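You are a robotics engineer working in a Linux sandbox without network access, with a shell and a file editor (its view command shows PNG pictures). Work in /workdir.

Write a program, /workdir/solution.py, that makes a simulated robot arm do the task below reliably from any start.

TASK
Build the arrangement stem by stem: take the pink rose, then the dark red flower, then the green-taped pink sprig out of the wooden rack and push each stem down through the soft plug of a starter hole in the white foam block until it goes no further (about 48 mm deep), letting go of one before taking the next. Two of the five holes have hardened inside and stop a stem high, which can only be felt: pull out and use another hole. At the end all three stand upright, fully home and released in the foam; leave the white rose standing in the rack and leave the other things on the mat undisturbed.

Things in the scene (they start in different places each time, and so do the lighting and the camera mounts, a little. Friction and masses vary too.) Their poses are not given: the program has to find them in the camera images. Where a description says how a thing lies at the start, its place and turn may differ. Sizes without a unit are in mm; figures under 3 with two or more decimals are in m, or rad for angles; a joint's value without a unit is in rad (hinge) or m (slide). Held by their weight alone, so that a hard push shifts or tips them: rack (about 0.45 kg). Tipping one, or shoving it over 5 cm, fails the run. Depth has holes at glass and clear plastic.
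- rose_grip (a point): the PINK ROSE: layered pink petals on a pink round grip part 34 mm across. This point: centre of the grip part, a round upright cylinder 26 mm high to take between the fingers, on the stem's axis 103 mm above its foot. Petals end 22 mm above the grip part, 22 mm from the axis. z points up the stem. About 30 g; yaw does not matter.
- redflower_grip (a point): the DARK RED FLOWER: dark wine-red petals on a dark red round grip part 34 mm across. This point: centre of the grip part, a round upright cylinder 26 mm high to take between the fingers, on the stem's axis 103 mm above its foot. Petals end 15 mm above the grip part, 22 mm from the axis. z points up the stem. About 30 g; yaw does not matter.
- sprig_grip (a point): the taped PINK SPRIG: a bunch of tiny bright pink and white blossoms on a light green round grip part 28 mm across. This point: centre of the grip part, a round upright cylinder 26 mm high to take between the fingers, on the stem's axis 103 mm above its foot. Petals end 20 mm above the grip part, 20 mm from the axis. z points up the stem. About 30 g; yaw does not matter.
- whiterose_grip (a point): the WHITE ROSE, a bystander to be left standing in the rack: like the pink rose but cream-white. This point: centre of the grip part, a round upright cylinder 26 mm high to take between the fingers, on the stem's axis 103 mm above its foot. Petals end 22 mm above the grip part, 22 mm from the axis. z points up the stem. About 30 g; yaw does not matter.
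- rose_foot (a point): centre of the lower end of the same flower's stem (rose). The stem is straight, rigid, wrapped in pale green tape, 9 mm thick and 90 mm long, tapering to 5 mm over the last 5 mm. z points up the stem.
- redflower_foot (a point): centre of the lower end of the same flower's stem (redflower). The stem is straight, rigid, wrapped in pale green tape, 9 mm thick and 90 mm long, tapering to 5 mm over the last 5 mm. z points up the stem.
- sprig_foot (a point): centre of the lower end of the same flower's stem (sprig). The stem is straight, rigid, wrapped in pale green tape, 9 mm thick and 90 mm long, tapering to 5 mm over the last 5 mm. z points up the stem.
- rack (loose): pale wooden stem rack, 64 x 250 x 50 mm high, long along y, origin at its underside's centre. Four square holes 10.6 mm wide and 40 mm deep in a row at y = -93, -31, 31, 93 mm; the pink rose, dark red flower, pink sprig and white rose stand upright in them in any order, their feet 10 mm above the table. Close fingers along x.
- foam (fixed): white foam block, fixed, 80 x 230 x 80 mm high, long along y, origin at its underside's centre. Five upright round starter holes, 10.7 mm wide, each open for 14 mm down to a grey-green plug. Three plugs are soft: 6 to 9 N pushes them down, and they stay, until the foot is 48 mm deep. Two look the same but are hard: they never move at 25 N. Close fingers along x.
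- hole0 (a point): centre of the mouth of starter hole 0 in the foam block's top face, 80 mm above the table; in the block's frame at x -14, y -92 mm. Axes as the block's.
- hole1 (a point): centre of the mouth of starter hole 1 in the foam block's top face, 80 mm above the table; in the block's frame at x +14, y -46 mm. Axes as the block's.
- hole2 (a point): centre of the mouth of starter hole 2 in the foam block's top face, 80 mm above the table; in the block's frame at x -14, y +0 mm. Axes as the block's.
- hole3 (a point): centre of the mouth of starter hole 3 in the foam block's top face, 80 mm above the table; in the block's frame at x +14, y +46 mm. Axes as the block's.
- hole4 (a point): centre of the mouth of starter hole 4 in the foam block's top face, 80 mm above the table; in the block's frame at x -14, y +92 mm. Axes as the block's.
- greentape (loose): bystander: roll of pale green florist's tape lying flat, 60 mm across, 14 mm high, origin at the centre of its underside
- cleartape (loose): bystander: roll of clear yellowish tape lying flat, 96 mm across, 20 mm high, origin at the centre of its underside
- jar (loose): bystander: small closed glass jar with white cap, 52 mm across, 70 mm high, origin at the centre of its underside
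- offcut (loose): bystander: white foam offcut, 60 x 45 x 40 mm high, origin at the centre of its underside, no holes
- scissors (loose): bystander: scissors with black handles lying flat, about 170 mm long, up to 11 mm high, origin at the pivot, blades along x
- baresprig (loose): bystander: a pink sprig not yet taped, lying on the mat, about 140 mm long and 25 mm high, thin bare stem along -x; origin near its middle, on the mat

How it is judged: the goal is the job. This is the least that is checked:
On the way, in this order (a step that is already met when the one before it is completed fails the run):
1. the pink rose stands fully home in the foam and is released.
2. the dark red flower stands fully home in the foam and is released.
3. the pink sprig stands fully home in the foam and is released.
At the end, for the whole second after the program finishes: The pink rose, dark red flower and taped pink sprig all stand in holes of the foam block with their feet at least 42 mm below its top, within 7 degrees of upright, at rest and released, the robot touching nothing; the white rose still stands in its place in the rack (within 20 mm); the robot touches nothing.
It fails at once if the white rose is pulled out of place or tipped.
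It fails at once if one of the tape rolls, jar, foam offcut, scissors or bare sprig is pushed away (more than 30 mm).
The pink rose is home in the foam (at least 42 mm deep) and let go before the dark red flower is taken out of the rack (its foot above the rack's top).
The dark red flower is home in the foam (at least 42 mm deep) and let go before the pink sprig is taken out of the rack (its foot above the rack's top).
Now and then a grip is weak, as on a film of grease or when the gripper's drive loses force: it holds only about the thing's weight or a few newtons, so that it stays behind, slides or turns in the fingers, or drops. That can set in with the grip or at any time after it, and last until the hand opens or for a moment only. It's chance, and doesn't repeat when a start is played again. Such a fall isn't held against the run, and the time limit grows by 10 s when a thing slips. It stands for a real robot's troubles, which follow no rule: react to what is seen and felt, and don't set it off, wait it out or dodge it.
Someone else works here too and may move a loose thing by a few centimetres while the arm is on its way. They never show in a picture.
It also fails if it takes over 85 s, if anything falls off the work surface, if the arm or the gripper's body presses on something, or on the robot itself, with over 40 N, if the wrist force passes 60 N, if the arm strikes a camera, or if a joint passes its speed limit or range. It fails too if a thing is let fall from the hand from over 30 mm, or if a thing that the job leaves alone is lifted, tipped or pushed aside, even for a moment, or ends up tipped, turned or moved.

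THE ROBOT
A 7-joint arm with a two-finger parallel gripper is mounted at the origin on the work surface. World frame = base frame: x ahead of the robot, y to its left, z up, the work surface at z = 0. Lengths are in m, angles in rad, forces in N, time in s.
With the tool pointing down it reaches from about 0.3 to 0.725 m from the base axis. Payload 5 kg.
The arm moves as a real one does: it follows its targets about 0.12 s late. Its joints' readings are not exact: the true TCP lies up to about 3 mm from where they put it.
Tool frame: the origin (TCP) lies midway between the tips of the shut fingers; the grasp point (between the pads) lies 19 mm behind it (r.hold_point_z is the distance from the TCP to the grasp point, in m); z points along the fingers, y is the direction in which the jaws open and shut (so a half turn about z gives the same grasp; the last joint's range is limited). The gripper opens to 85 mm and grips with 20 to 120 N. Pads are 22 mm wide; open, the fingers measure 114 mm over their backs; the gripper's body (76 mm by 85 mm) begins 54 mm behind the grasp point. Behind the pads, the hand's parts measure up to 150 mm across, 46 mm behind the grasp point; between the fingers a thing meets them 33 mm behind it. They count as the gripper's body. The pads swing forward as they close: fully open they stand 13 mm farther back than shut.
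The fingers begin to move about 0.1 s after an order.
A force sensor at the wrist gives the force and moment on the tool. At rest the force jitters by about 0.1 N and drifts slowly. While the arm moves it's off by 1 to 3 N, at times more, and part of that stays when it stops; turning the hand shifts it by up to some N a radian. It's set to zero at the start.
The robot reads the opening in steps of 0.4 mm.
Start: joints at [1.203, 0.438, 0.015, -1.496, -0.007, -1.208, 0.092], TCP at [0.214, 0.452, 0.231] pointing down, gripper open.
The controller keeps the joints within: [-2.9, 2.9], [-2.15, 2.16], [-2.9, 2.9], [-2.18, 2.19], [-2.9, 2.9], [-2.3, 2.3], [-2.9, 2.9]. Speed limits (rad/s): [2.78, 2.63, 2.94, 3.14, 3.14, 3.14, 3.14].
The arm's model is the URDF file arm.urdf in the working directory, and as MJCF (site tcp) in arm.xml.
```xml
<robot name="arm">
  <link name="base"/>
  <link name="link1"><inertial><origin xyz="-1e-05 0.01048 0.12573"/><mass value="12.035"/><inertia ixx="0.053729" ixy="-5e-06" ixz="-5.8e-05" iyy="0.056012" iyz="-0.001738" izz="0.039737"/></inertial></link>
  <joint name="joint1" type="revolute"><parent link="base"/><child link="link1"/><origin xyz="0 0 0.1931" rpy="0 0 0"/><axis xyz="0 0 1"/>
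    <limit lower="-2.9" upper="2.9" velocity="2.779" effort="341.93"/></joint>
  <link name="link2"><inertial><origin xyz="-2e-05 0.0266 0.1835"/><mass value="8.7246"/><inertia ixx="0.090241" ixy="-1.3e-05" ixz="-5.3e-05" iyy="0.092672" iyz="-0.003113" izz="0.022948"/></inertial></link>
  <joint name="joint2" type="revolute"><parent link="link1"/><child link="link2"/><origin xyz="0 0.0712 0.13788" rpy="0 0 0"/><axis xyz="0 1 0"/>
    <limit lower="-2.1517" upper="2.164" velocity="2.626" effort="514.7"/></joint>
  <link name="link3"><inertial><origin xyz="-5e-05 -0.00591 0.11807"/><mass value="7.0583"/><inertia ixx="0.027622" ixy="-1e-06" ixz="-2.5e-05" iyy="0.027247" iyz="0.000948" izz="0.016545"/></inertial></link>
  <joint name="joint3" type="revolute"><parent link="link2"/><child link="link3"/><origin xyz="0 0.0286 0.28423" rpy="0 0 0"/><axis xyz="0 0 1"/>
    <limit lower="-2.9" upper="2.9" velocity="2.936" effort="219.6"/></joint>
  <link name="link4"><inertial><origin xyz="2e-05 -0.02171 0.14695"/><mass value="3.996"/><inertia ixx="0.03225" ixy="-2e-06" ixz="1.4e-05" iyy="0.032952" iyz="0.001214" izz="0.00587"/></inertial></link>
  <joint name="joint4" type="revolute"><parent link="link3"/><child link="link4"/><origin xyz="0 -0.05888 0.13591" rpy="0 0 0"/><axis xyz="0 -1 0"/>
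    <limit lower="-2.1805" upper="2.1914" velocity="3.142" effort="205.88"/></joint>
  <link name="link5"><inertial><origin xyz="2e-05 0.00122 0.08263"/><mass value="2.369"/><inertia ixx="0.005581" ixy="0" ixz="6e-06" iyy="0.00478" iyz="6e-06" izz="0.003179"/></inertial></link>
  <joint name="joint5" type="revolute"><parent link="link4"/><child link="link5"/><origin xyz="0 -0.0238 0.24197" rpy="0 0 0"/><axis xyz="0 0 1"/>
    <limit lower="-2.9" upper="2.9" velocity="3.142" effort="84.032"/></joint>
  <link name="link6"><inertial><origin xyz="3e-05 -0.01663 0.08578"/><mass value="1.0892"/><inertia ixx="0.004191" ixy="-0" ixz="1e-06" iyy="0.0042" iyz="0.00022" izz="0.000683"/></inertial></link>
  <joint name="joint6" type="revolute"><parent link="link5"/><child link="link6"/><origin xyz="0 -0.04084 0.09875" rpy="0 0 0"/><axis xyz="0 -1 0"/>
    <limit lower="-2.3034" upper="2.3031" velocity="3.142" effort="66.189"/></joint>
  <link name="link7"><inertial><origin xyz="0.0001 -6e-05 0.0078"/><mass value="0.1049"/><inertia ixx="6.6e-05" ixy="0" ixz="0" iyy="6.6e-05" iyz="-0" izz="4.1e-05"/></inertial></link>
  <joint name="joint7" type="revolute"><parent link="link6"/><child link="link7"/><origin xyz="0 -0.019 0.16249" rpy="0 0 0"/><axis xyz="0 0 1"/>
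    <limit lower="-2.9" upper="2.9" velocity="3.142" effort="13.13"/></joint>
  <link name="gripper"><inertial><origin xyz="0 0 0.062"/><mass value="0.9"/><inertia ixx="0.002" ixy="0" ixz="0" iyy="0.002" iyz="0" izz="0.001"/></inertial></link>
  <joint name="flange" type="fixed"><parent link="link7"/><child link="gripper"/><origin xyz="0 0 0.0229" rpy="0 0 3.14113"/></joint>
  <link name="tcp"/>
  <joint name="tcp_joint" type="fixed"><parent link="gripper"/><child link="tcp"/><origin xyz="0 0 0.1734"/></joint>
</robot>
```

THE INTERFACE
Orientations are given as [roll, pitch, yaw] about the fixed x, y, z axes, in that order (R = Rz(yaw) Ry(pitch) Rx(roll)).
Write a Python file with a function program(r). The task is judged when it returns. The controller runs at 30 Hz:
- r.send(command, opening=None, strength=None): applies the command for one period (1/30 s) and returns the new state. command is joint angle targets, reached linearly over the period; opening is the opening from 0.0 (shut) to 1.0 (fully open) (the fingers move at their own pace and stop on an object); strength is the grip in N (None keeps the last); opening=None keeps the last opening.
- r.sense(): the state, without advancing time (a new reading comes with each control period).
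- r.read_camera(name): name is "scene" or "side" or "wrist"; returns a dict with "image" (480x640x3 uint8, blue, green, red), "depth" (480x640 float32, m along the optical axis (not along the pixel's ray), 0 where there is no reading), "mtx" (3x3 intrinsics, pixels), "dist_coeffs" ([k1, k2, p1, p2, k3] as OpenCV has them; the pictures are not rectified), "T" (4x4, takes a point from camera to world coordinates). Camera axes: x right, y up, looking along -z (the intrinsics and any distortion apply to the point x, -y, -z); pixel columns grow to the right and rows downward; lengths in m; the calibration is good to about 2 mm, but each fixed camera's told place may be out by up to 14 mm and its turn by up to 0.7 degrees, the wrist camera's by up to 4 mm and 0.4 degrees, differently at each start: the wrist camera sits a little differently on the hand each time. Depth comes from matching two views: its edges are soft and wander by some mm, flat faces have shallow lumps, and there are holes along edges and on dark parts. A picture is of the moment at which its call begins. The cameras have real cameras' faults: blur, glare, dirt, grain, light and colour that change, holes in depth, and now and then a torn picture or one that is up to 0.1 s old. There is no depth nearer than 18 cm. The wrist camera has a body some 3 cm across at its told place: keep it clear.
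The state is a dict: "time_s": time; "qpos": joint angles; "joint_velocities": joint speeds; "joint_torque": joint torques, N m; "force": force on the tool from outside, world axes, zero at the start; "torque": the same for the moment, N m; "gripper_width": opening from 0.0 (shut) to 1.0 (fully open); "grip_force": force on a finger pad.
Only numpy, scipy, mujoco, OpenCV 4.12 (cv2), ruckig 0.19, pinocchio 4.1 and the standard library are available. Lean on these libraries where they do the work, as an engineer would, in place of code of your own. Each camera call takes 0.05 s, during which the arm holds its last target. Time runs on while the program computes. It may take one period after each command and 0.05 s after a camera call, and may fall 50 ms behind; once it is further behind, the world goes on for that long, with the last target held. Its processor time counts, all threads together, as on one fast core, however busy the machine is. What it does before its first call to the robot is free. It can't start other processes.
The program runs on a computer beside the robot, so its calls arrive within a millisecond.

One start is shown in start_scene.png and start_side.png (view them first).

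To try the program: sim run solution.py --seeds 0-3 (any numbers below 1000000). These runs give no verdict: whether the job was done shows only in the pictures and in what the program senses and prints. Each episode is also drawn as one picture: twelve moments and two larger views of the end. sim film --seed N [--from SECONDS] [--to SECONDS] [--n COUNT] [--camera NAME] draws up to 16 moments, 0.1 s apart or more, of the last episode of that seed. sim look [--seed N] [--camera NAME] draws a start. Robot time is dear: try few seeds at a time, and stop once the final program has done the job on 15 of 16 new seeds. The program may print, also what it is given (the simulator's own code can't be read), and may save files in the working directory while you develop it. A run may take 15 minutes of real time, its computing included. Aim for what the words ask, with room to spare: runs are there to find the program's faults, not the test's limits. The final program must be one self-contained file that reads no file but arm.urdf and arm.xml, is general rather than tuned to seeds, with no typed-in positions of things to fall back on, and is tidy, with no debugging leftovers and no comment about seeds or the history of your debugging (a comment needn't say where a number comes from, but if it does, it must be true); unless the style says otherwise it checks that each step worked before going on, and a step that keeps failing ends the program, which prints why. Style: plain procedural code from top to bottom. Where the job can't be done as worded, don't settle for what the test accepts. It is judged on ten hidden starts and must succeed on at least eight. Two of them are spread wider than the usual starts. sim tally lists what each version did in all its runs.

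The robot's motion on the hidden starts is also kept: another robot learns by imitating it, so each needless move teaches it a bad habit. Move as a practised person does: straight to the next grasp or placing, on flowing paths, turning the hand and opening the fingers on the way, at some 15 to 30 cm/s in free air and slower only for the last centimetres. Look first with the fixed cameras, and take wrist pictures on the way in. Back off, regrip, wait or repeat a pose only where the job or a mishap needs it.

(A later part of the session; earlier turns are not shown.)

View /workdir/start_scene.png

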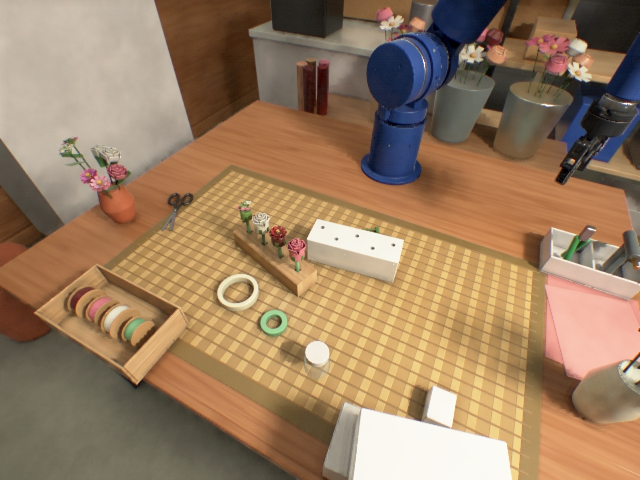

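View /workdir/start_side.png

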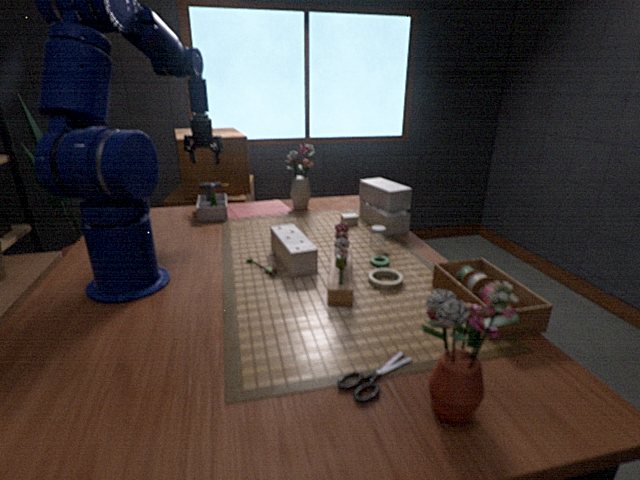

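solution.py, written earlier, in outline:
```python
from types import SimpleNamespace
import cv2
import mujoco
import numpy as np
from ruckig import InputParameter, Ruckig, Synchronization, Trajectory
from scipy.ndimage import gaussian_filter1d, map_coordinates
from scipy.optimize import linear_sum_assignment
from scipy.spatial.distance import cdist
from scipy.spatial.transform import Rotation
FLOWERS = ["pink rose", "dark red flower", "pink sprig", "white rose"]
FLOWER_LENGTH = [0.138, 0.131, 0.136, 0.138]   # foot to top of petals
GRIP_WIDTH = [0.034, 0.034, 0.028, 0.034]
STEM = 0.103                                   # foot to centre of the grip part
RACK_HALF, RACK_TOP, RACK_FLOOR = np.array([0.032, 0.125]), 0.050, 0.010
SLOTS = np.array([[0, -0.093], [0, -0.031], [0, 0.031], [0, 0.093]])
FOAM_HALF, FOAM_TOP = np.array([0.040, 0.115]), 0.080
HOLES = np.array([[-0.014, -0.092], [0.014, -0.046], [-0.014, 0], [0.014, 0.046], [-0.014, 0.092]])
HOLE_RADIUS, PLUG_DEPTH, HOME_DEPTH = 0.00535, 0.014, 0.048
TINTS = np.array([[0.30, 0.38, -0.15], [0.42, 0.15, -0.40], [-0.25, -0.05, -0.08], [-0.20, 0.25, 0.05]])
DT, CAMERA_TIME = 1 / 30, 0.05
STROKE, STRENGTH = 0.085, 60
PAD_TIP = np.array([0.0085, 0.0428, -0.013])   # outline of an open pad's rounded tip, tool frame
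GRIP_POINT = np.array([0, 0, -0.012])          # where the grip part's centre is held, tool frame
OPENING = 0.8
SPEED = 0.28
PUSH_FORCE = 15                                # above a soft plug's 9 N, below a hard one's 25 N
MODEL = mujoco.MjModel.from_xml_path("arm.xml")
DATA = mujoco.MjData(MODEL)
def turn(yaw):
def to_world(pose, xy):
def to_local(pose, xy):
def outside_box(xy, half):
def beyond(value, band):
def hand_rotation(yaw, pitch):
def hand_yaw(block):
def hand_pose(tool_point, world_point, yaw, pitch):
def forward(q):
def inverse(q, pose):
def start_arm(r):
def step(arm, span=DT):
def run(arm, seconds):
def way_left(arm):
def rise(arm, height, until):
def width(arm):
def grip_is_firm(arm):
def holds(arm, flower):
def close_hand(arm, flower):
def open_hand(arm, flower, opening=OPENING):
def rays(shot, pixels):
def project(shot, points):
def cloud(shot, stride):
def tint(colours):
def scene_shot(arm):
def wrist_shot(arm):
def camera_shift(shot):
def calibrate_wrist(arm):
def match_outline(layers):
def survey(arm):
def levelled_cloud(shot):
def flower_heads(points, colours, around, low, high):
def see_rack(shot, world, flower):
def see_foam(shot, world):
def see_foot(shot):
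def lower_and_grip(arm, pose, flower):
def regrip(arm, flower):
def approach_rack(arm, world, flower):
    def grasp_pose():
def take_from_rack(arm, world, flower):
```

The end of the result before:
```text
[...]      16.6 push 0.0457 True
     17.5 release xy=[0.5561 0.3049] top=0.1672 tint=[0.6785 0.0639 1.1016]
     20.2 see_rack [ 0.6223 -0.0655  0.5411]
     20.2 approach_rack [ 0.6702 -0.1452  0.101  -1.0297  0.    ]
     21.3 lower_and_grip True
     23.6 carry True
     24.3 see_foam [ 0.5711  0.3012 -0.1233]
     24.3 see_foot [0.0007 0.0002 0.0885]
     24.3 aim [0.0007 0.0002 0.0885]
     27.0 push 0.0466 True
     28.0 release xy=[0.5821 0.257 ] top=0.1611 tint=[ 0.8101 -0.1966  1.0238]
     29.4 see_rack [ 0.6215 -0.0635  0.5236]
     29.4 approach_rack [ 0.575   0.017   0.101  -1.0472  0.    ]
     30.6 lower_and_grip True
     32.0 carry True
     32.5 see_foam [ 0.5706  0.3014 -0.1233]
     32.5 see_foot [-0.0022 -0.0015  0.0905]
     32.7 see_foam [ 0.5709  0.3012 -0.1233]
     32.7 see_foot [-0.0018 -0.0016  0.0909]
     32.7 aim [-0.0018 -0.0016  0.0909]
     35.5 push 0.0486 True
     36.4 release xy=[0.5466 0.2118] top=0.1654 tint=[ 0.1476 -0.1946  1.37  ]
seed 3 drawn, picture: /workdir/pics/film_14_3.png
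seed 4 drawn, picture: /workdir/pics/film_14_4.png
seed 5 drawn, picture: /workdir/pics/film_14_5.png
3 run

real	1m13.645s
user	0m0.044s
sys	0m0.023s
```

```bash
cd /workdir; python -c "import matplotlib; print(matplotlib.__version__)"; cat > tr.py <<'E'
import pickle,sys,numpy as np
from solution import *
np.set_printoptions(suppress=True,linewidth=200,precision=1,threshold=100000)
def load(s):
    L=pickle.load(open(f'data/run{s}.pkl','rb'))
    return L,np.array([np.r_[st['time_s']*1000,forward(q)[0]*1000,forward(st['qpos'])[0]*1000,st['force'],st['gripper_width']*85,st['grip_force']] for q,o,st in L['ticks']])
if __name__=='__main__':
    L,F=load(sys.argv[1]);a,b=float(sys.argv[2])*1000,float(sys.argv[3])*1000
    print(F[(F[:,0]>a)&(F[:,0]<b)][::int(sys.argv[4])])
E
python tr.py 4 10 16 2; python tr.py 4 11.4 12.1 1;python tr.py 4 5.5 6.9 1
```

View /workdir/pics/film_14_4.png

```text
[[10033.3   564.2   266.    210.6   564.9   263.1   212.6     4.6     3.9    -1.3    32.2    59.7]
 [10100.    564.2   266.    210.1   564.2   262.7   210.6     5.      4.4    -1.1    32.2    59.7]
 [10166.7   564.2   266.    207.    564.7   263.4   210.5     5.4     4.3     0.     32.2    59.7]
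 [10233.3   564.1   266.    201.8   565.6   264.6   210.      5.8     5.7     0.4    32.2    59.7]
 [10300.    564.1   266.1   196.5   565.9   265.4   207.1     5.6     4.8    -0.     32.2    59.7]
 [10366.7   564.1   266.1   191.1   565.2   265.5   201.7     5.3     4.8    -1.1    32.2    59.7]
 [10433.3   564.1   266.1   185.8   564.4   265.2   195.4     5.      5.3    -0.4    32.2    59.7]
 [10500.    564.1   266.1   180.5   564.    265.2   189.4     4.5     4.1    -1.     32.2    59.7]
 [10566.7   564.1   266.1   175.1   564.1   265.2   183.9     5.7     4.3    -0.7    32.2    59.7]
 [10633.3   564.1   266.1   170.3   564.2   265.3   178.6     4.7     4.     -0.8    32.2    59.7]
 [10700.    564.1   266.2   168.3   564.1   265.5   173.6     5.8     4.1    -0.8    32.2    59.7]
 [10766.7   564.1   266.2   169.1   563.5   265.8   169.5     5.6     3.9    -1.4    32.2    59.7]
 [10833.3   564.1   266.2   170.    563.1   265.9   167.8     5.5     4.5    -1.     32.2    59.7]
 [10900.    564.1   266.2   169.    563.    266.    167.8     5.3     4.6    -0.4    32.2    59.7]
 [10966.7   564.1   266.2   167.7   563.    266.    167.8     5.6     4.6    -0.2    32.2    59.7]
 [11033.3   564.1   266.2   166.3   563.9   266.5   167.8     5.7     4.8     0.2    32.2    59.7]
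 [11100.    564.1   266.2   165.    564.7   267.    167.7     5.5     4.9    -0.1    32.2    59.7]
 [11166.7   564.1   266.2   163.7   564.9   267.1   167.1     5.4     4.4     0.     32.2    59.7]
 [11233.3   564.1   266.2   162.3   564.6   266.9   166.      5.2     4.6     0.     32.2    59.7]
 [11300.    564.1   266.2   161.    564.4   266.8   164.4     5.3     4.6    -0.3    32.2    59.7]
 [11366.7   564.1   266.2   159.7   564.2   266.7   162.6     4.7     4.9    -0.3    32.2    59.7]
 [11433.3   564.1   266.2   158.3   564.1   266.6   160.8     5.4     4.8    -0.5    32.2    59.7]
 [11500.    564.1   266.2   157.    564.    266.6   159.2     6.1     4.7    -0.8    32.2    59.7]
 [11566.7   564.1   266.2   155.7   564.    266.6   157.8     5.3     4.5    -0.7    32.2    59.7]
 [11633.3   564.1   266.2   154.3   564.    266.6   156.5     5.6     4.4    -0.7    32.2    59.7]
 [11700.    564.1   266.2   153.1   564.2   266.7   155.9     2.8     5.     23.5    32.2    62.2]
 [11766.7   564.1   266.3   153.3   564.5   266.9   155.6     0.8     4.9    30.1    32.2    62.9]
 [11833.3   564.    266.3   157.6   564.6   267.    155.5     1.2     4.6    30.8    32.2    63.1]
 [11900.    564.    266.3   166.2   564.5   267.1   155.5     1.6     4.5    29.3    32.2    63.1]
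 [11966.7   564.    266.3   178.3   563.6   266.6   155.8     6.      5.1    -0.4    32.2    60.1]
 [12033.3   564.1   266.3   191.    561.9   265.6   159.8    13.3     4.1    -5.6    32.2    59.8]
 [12100.    565.2   265.    201.4   561.5   265.6   169.3     5.1     3.9    -0.7    32.2    60.1]
 [12166.7   567.5   260.4   207.5   562.    266.    181.6     4.8     4.7     1.     32.2    60.2]
 [12233.3   569.8   251.9   209.5   563.9   266.6   192.4     5.5     5.9    -0.5    32.2    60.2]
 [12300.    572.2   241.    209.6   565.9   263.2   199.6     4.      5.8    -0.5    32.2    60.2]
 [12366.7   574.5   230.    209.6   569.2   255.    203.9     6.1     4.1     1.     32.2    60.2]
 [12433.3   576.8   221.4   209.6   573.2   243.3   207.      5.      4.     -0.2    32.2    60.2]
 [12500.    579.1   216.6   209.6   575.4   230.2   208.3     4.6     2.7    -0.1    32.2    60.2]
 [12566.7   580.4   215.1   209.6   577.5   219.9   209.      5.2     3.5    -0.5    32.2    60.2]
 [12683.3   580.4   215.1   209.1   580.1   212.9   209.3     6.2     4.1    -0.6    32.2    60.2]
 [12750.    580.4   215.1   205.9   580.1   212.9   209.3     5.2     4.3    -0.2    32.2    60.2]
 [12816.7   580.3   215.1   200.7   580.1   212.9   209.3     5.6     4.5    -0.2    32.2    60.2]
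 [12883.3   580.3   215.1   195.4   581.1   213.3   208.5     5.7     4.9     0.3    32.2    60.2]
 [12950.    580.3   215.    190.1   582.2   213.9   204.9     5.6     4.3     0.6    32.2    60.2]
 [13016.7   580.3   215.    184.7   581.3   214.2   198.6     5.6     5.4     0.7    32.2    60.2]
 [13083.3   580.3   215.    179.4   580.4   214.4   191.4     5.3     5.2    -0.1    32.2    60.2]
 [13150.    580.2   215.    174.1   579.9   214.8   184.5     5.5     4.2    -1.2    32.2    60.2]
 [13216.7   580.2   215.    170.4   579.8   215.1   178.2     5.6     5.4    -1.3    32.2    60.2]
 [13283.3   580.2   215.    170.1   579.5   215.1   173.      5.6     5.8    -0.6    32.2    60.2]
 [13350.    580.2   215.    171.4   579.1   214.9   169.9     4.4     5.1    -0.5    32.2    60.2]
 [13416.7   580.2   215.    171.2   579.    215.    169.5     5.5     4.8     0.1    32.2    60.2]
 [13483.3   580.2   215.    169.9   579.    214.9   169.4     5.4     4.8    -0.2    32.2    60.2]
 [13550.    580.2   215.    168.6   579.6   215.2   169.4     5.4     4.5    -0.3    32.2    60.2]
 [13616.7   580.2   215.    167.3   580.6   215.6   169.4     5.3     5.2    -0.4    32.2    60.2]
 [13683.3   580.2   215.    165.9   581.    215.8   169.      5.2     5.3     0.     32.2    60.2]
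 [13750.    580.2   215.    164.6   580.8   215.7   168.1     5.3     4.3    -0.3    32.2    60.2]
 [13816.7   580.2   214.9   163.3   580.6   215.6   167.      5.7     4.3    -0.5    32.2    60.2]
 [13883.3   580.2   214.9   161.9   580.5   215.5   165.4     5.4     4.7    -0.5    32.2    60.2]
 [13950.    580.2   214.9   160.6   580.4   215.5   163.6     5.4     4.6    -0.4    32.2    60.2]
 [14016.7   580.2   214.9   159.3   580.2   215.4   161.8     5.1     4.8     0.3    32.2    60.2]
 [14083.3   580.1   214.9   157.9   580.1   215.4   160.2     6.      5.5    -0.5    32.2    60.2]
 [14150.    580.1   214.9   156.6   580.1   215.3   158.7     5.8     5.     -0.2    32.2    60.2]
 [14216.7   580.1   214.9   155.3   580.1   215.3   157.5     5.5     4.6    -0.3    32.2    60.2]
 [14283.3   580.1   214.9   153.9   580.2   215.3   156.2     5.1     4.6     6.     32.2    60.9]
 [14350.    580.1   214.9   152.6   580.3   215.1   155.3     3.8     5.3     6.4    32.2    60.8]
 [14416.7   580.1   214.9   151.3   580.5   214.7   154.2     4.      5.7     7.1    32.2    60.9]
 [14483.3   580.1   214.9   149.9   580.5   214.5   152.9     3.7     5.6     7.8    32.2    60.9]
 [14550.    580.1   214.9   148.1   580.5   214.5   151.6     3.5     6.1     7.4    32.2    60.9]
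 [14616.7   580.1   214.9   145.2   580.5   214.5   150.1     3.1     6.1     8.1    32.2    60.9]
 [14683.3   580.1   214.9   142.2   580.6   214.5   148.1     2.3     6.5     7.6    32.2    61. ]
 [14750.    580.    214.9   139.2   580.6   214.5   145.4     2.9     6.      7.8    32.2    61. ]
 [14816.7   580.    214.9   136.2   580.5   214.5   142.4     2.9     5.6     7.7    32.2    61. ]
 [14883.3   580.    214.8   133.2   580.5   214.4   139.3     3.8     6.6     7.1    32.2    61. ]
 [14950.    579.9   214.8   130.2   580.5   214.6   136.2     3.7     5.9     7.7    32.2    61. ]
 [15016.7   579.9   214.8   127.2   580.5   214.8   133.3     4.6     5.2     7.1    32.2    61. ]
 [15083.3   579.8   214.8   124.2   580.5   214.9   130.3     4.5     5.2     6.8    32.2    60.9]
 [15150.    579.8   214.8   121.7   580.4   214.9   127.3     5.1     5.4     6.5    32.2    60.9]
 [15216.7   579.8   214.8   121.3   580.4   214.9   124.4     5.6     5.1     6.7    32.2    60.9]
 [15283.3   579.8   214.8   121.3   580.2   214.8   122.4     6.4     4.8     6.5    32.2    60.9]
 [15350.    579.7   214.8   120.1   580.3   214.8   121.9     5.1     5.     16.8    32.2    61.7]
 [15416.7   579.7   214.8   120.    580.5   214.9   121.8     2.7     5.5    16.6    32.2    61.9]
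 [15483.3   579.7   214.8   121.3   580.5   214.9   121.1     5.1     4.8     0.3    40.4     0. ]
 [15550.    579.7   214.8   122.9   579.9   214.6   120.6     5.2     4.4    -0.2    50.1     0. ]
 [15616.7   579.7   214.8   127.    579.9   214.6   120.6     5.4     4.5     0.1    60.2     0. ]
 [15683.3   579.7   214.8   135.5   579.6   214.5   120.6     6.5     4.9     0.5    67.5     0. ]
 [15750.    579.7   214.8   148.4   576.2   213.    122.1     4.      3.9    -1.8    67.9     0. ]
 [15816.7   579.7   214.8   165.4   574.9   212.5   129.8     4.1     5.3    -1.9    67.9     0. ]
 [15883.3   579.6   214.8   184.    575.7   213.    143.7     6.1     3.6    -0.3    67.9     0. ]
 [15950.    579.6   214.8   201.9   576.6   213.6   161.6     5.8     4.     -2.2    67.9     0. ]]
[[11433.3   564.1   266.2   158.3   564.1   266.6   160.8     5.4     4.8    -0.5    32.2    59.7]
 [11466.7   564.1   266.2   157.7   564.1   266.6   160.      5.7     4.7    -0.6    32.2    59.7]
 [11500.    564.1   266.2   157.    564.    266.6   159.2     6.1     4.7    -0.8    32.2    59.7]
 [11533.3   564.1   266.2   156.3   564.    266.6   158.5     5.4     5.1    -0.7    32.2    59.7]
 [11566.7   564.1   266.2   155.7   564.    266.6   157.8     5.3     4.5    -0.7    32.2    59.7]
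 [11600.    564.1   266.2   155.    564.    266.6   157.1     5.3     4.7    -0.7    32.2    59.7]
 [11633.3   564.1   266.2   154.3   564.    266.6   156.5     5.6     4.4    -0.7    32.2    59.7]
 [11666.7   564.1   266.2   153.7   564.1   266.6   156.1     4.3     5.     17.5    32.2    61.6]
 [11700.    564.1   266.2   153.1   564.2   266.7   155.9     2.8     5.     23.5    32.2    62.2]
 [11733.3   564.1   266.2   152.8   564.4   266.8   155.7     1.6     5.2    26.2    32.2    62.5]
 [11766.7   564.1   266.3   153.3   564.5   266.9   155.6     0.8     4.9    30.1    32.2    62.9]
 [11800.    564.    266.3   154.9   564.6   267.    155.5     0.6     4.9    32.5    32.2    63.1]
 [11833.3   564.    266.3   157.6   564.6   267.    155.5     1.2     4.6    30.8    32.2    63.1]
 [11866.7   564.    266.3   161.3   564.5   267.1   155.5     1.5     4.6    29.7    32.2    63.1]
 [11900.    564.    266.3   166.2   564.5   267.1   155.5     1.6     4.5    29.3    32.2    63.1]
 [11933.3   564.    266.3   172.    564.5   267.    155.5     3.6     4.6    24.3    32.2    62.2]
 [11966.7   564.    266.3   178.3   563.6   266.6   155.8     6.      5.1    -0.4    32.2    60.1]
 [12000.    564.    266.3   184.7   562.4   265.9   157.1    11.2     4.5    -3.6    32.2    59.7]
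 [12033.3   564.1   266.3   191.    561.9   265.6   159.8    13.3     4.1    -5.6    32.2    59.8]
 [12066.7   564.4   265.9   196.6   561.8   265.6   164.     11.6     5.6    -4.7    32.2    59.8]]
[[5533.3  559.9 -395.6  106.9  559.6 -395.4  125.4    5.     5.3   -1.6   67.9    0. ]
 [5566.7  560.  -395.6  103.9  559.6 -395.3  119.7    5.5    5.9    0.6   67.9    0. ]
 [5600.   560.2 -395.6  102.1  559.5 -395.1  114.3    5.7    5.6   -0.5   67.9    0. ]
 [5633.3  560.3 -395.7  101.3  559.3 -394.9  109.6    5.3    5.7   -0.5   67.9    0. ]
 [5666.7  560.4 -395.7  101.   559.1 -394.7  105.8    5.1    4.7   -0.4   67.9    0. ]
 [5700.   560.4 -395.7  101.   559.  -394.6  102.9    5.2    4.8    0.2   67.9    0. ]
 [5733.3  560.4 -395.7  101.   559.1 -394.6  101.1    5.4    5.    -0.1   67.9    0. ]
 [5766.7  560.4 -395.7  101.   559.4 -394.7  100.2    4.9    4.9   -0.2   67.9    0. ]
 [5800.   560.4 -395.7  101.   559.7 -394.8   99.9    4.9    5.2   -0.3   64.4    0. ]
 [5833.3  560.4 -395.7  101.   560.  -395.   100.     4.8    4.8    0.3   59.8    0. ]
 [5866.7  560.4 -395.7  101.   560.1 -395.    99.9    4.7    5.1   -0.4   55.1    0. ]
 [5900.   560.4 -395.7  101.   560.2 -395.1  100.     4.8    5.1    0.1   50.1    0. ]
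 [5933.3  560.4 -395.7  101.   560.1 -395.2  100.     4.7    5.1   -0.2   45.     0. ]
 [5966.7  560.4 -395.7  101.   560.  -395.5  100.     4.8    5.    -0.4   40.     0. ]
 [6000.   560.4 -395.7  101.   559.8 -395.7  100.1    4.7    4.9   -0.    34.9    0. ]
 [6033.3  560.4 -395.7  101.   559.8 -395.8  100.2    5.1    5.8    5.1   32.2   59. ]
 [6066.7  560.4 -395.7  101.1  559.7 -395.9  100.2    5.5    5.7    5.    32.2   58.9]
 [6100.   560.4 -395.7  101.5  559.7 -396.   100.2    5.4    5.8    5.6   32.2   58.9]
 [6133.3  560.4 -395.7  102.7  559.7 -396.   100.2    5.5    5.9    5.5   32.2   58.9]
 [6166.7  560.4 -395.7  104.9  559.7 -396.   100.2    5.4    5.8    5.4   32.2   58.9]
 [6200.   560.4 -395.7  108.2  559.7 -396.   100.2    5.5    5.8    5.5   32.2   58.9]
 [6233.3  560.4 -395.7  112.5  559.7 -395.9  100.2    5.5    5.7    5.5   32.2   58.9]
 [6266.7  560.4 -395.7  117.3  559.8 -396.   100.3    5.6    5.2    2.1   32.2   59.1]
 [6300.   560.4 -395.7  122.2  559.1 -395.5  101.     6.4    4.5   -2.4   32.2   59.7]
 [6333.3  560.4 -395.7  127.2  557.9 -394.8  103.     4.     4.6   -2.5   32.2   59.5]
 [6366.7  560.4 -395.7  132.2  557.2 -394.3  106.6    4.1    4.8   -2.2   32.2   59.5]
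 [6400.   560.4 -395.7  137.3  557.4 -394.4  111.5    5.2    4.4   -1.5   32.2   59.5]
 [6433.3  560.4 -395.7  142.7  558.1 -394.7  117.4    3.5    5.3   -2.4   32.2   59.5]
 [6466.7  560.4 -395.7  148.9  558.9 -395.2  123.7    3.3    3.6   -2.2   32.2   59.6]
 [6500.   560.4 -395.7  156.1  559.5 -395.6  130.1    4.     6.3   -1.3   32.2   59.6]
 [6533.3  560.4 -395.7  164.4  559.8 -395.7  136.5    5.8    5.3   -1.4   32.2   59.7]
 [6566.7  560.4 -395.7  173.3  559.8 -395.6  143.     5.6    6.    -1.1   32.2   59.7]
 [6600.   560.4 -395.7  182.6  559.6 -395.5  149.8    4.5    5.7   -1.4   32.2   59.7]
 [6633.3  560.4 -395.7  192.   559.4 -395.2  157.3    4.9    5.4   -1.4   32.2   59.7]
 [6666.7  560.4 -395.7  201.3  559.3 -395.1  165.5    4.6    4.4   -0.9   32.2   59.7]
 [6700.   560.4 -395.7  210.6  559.4 -395.1  174.3    5.     4.8   -1.4   32.2   59.7]
 [6733.3  560.5 -395.6  219.8  559.7 -395.2  183.6    3.7    7.8   -1.2   32.2   59.7]
 [6766.7  560.5 -395.3  228.3  560.  -395.3  193.1    4.5    5.6   -2.2   32.2   59.7]
 [6800.   560.6 -394.3  236.   560.3 -395.4  202.8    3.7    6.9   -1.9   32.2   59.7]
 [6833.3  560.7 -392.5  242.5  560.7 -395.5  212.2    5.7    5.9   -0.5   32.2   59.7]
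 [6866.7  560.8 -389.7  247.9  561.1 -395.7  221.1    4.6    5.6   -0.3   32.2   59.7]]
Traceback (most recent call last):
  File "<string>", line 1, in <module>
    import matplotlib; print(matplotlib.__version__)
    ^^^^^^^^^^^^^^^^^
ModuleNotFoundError: No module named 'matplotlib'
```

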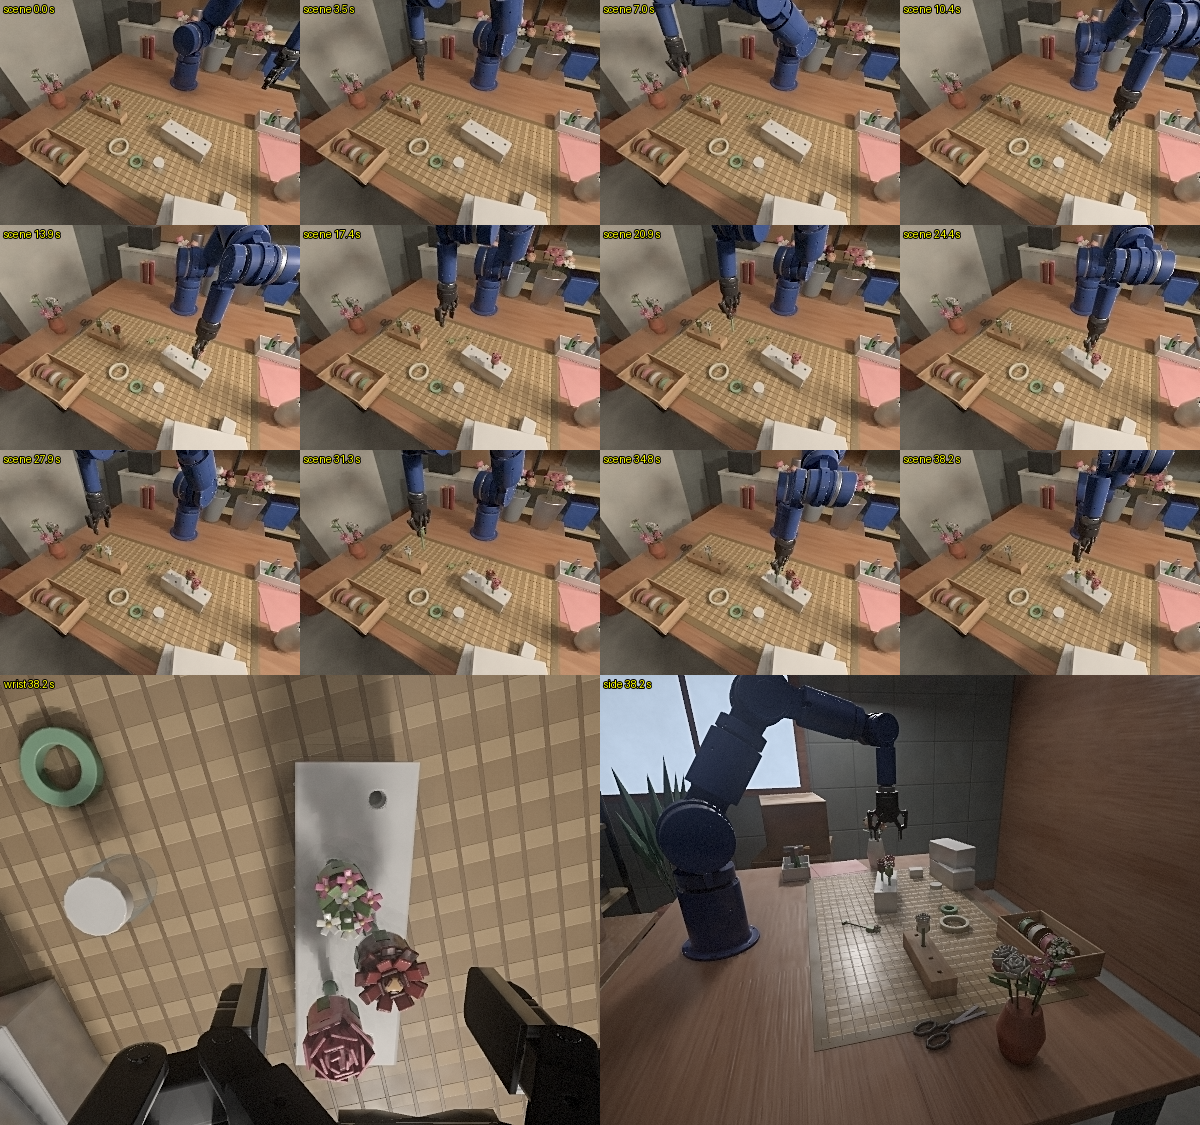

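```bash
cd /workdir; cat > t5.py <<'E'
from tr import *
np.set_printoptions(precision=2)
X=[[] for _ in range(7)];Y=[[] for _ in range(7)]
for s in(3,4,5):
    L,F=load(s)
    t=F[:,0]/1000;qc=np.array([x[0] for x in L['ticks']]);q=np.array([x[2]['qpos'] for x in L['ticks']]);v=np.array([x[2]['joint_velocities'] for x in L['ticks']])
    tc=np.c_[t-1/30+1e-4,t].ravel();qcc=np.stack([np.r_[qc[:1],qc[:-1]],qc],1).reshape(-1,7)
    T=np.arange(1,t[-1],1/30)
    for j in range(7):
        c=np.interp(T,tc,qcc[:,j]);a=np.interp(T,t,q[:,j]);sg=np.tanh(np.interp(T,t,v[:,j])/.003)
        vv=np.interp(T,t,v[:,j]);dc=np.diff(c,prepend=c[0])
        sc=np.zeros(len(T))
        for i in range(1,len(T)): sc[i]=np.clip(sc[i-1]+dc[i]/.002,-1,1)
        ds=np.diff(sc,prepend=0)
        X[j].append(np.array([np.roll(dc,k) for k in range(20)]+[np.roll(ds,k) for k in range(20)]).T[20:]);Y[j].append((c-a)[20:])
    print(s,'peaks',F[np.argsort(-F[:,9])[:1]])
    for n,t0,t1,a,o in L['calls']:
        if n=='see_rack':
            p,c=levelled_cloud(a[0]);w=a[1];wood=(abs(p[:,2]-.05)<.006)&(outside_box(to_local(w.rack,p[:,:2]),RACK_HALF)<0)
            for h in flower_heads(p,c,w.rack[:2],.118,.16):
                k=list(w.slot_of).index(cdist([h.xy],to_world(w.rack,SLOTS)).argmin());print('   ',k,'*' if k==a[2] else ' ',h.tint-tint(c[wood]),round(h.top,4))
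for j in range(7):
    A=np.vstack(X[j]);y=np.concatenate(Y[j]);k=np.linalg.lstsq(A,y,rcond=None)[0];print(j,k[:20].sum()/30,k[20:]*1000,np.std(A@k-y)*1000)
E
python t5.py
```

```text
3 peaks [[24125.     463.75   154.09   118.29   464.62   153.88   120.92   -10.04    -0.45    51.71    32.22    65.98]]
    0 * [ 0.37  0.38 -0.22] 0.1439
    3   [-0.15  0.21 -0.04] 0.1443
    0 * [ 0.35  0.38 -0.21] 0.1442
    3   [-0.15  0.21 -0.04] 0.1442
    3   [-0.18  0.24  0.  ] 0.1436
    1 * [ 0.46  0.17 -0.31] 0.1379
    2   [-0.07  0.16 -0.11] 0.1407
    2 * [-0.07  0.18 -0.07] 0.1419
4 peaks [[35700.     557.87   128.41   119.88   558.47   127.83   120.95     2.42     4.87    48.27    26.01    64.45]]
    0 * [ 0.32  0.37 -0.17] 0.1445
    2   [-0.1   0.11 -0.07] 0.1421
    3   [-0.21  0.24  0.06] 0.1444
    1 * [ 0.38  0.17 -0.25] 0.1387
    3   [-0.19  0.21 -0.01] 0.1443
    2 * [-0.08  0.15 -0.05] 0.1422
5 peaks [[16625.     556.     305.51   118.21   557.67   304.25   120.79    -1.82    -2.42    51.93    32.22    65.52]]
    2   [-0.03  0.14 -0.11] 0.1421
    0 * [ 0.44  0.43 -0.24] 0.1448
    3   [-0.17  0.25 -0.01] 0.145
    2   [-0.03  0.15 -0.11] 0.1429
    0 * [ 0.45  0.44 -0.25] 0.1452
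    3   [-0.17  0.25 -0.03] 0.1446
    3   [-0.16  0.23 -0.06] 0.1449
    1 * [ 0.61  0.14 -0.38] 0.1391
    2 * [-0.05  0.17 -0.07] 0.1425
0 0.12463405119923612 [-0.14  0.05  0.14  0.6   1.22  1.73  2.08  2.23  2.17  1.98  1.77  1.53  1.26  1.07  0.81  0.94  0.67  0.34  0.95  0.45] 1.7947257741982097
1 0.14353233902607118 [-0.29 -0.32 -0.17  0.12  0.67  1.51  2.28  2.78  3.1   3.12  2.9   2.6   2.26  2.02  1.74  1.5   1.37  0.98  1.06  1.44] 2.6903711428622916
2 0.5505167278193572 [ 7.47 -1.64  0.7   1.43  0.49  0.2  -0.05 -0.37 -0.24 -0.33 -0.44 -0.5  -0.14 -1.    1.86  4.72  0.27  0.82  0.52  0.16] 1.3725128335005754
3 0.1288035604199025 [-1.04 -0.52 -0.67 -0.12  1.    2.15  2.84  3.    2.78  2.31  1.91  1.55  1.32  1.27  1.21  1.12  0.98  0.98  0.67  1.02] 1.6024369132399876
4 0.8717232069177606 [-8.15  2.4  -1.46 -2.35 -0.31 -1.93  0.72  0.67  0.81 -0.83 -0.75 -1.7  -0.55  0.92  0.54  1.41  0.77  0.2   1.81 -7.53] 1.2999675234966386
5 0.1277176332307372 [-1.17 -0.25 -0.43  0.07  1.12  2.18  2.48  2.54  2.51  2.34  2.15  2.01  1.91  1.76  1.54  1.4   1.09  1.1   0.6   1.47] 2.7274472400760237
6 0.12109049276967351 [-0.08 -0.15  0.4   1.55  1.46  1.31  1.56  1.46  1.33  1.36  1.33  1.27  1.21  1.16  1.09  1.09  1.01  0.95  0.86  1.26] 0.7900735209769065
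```

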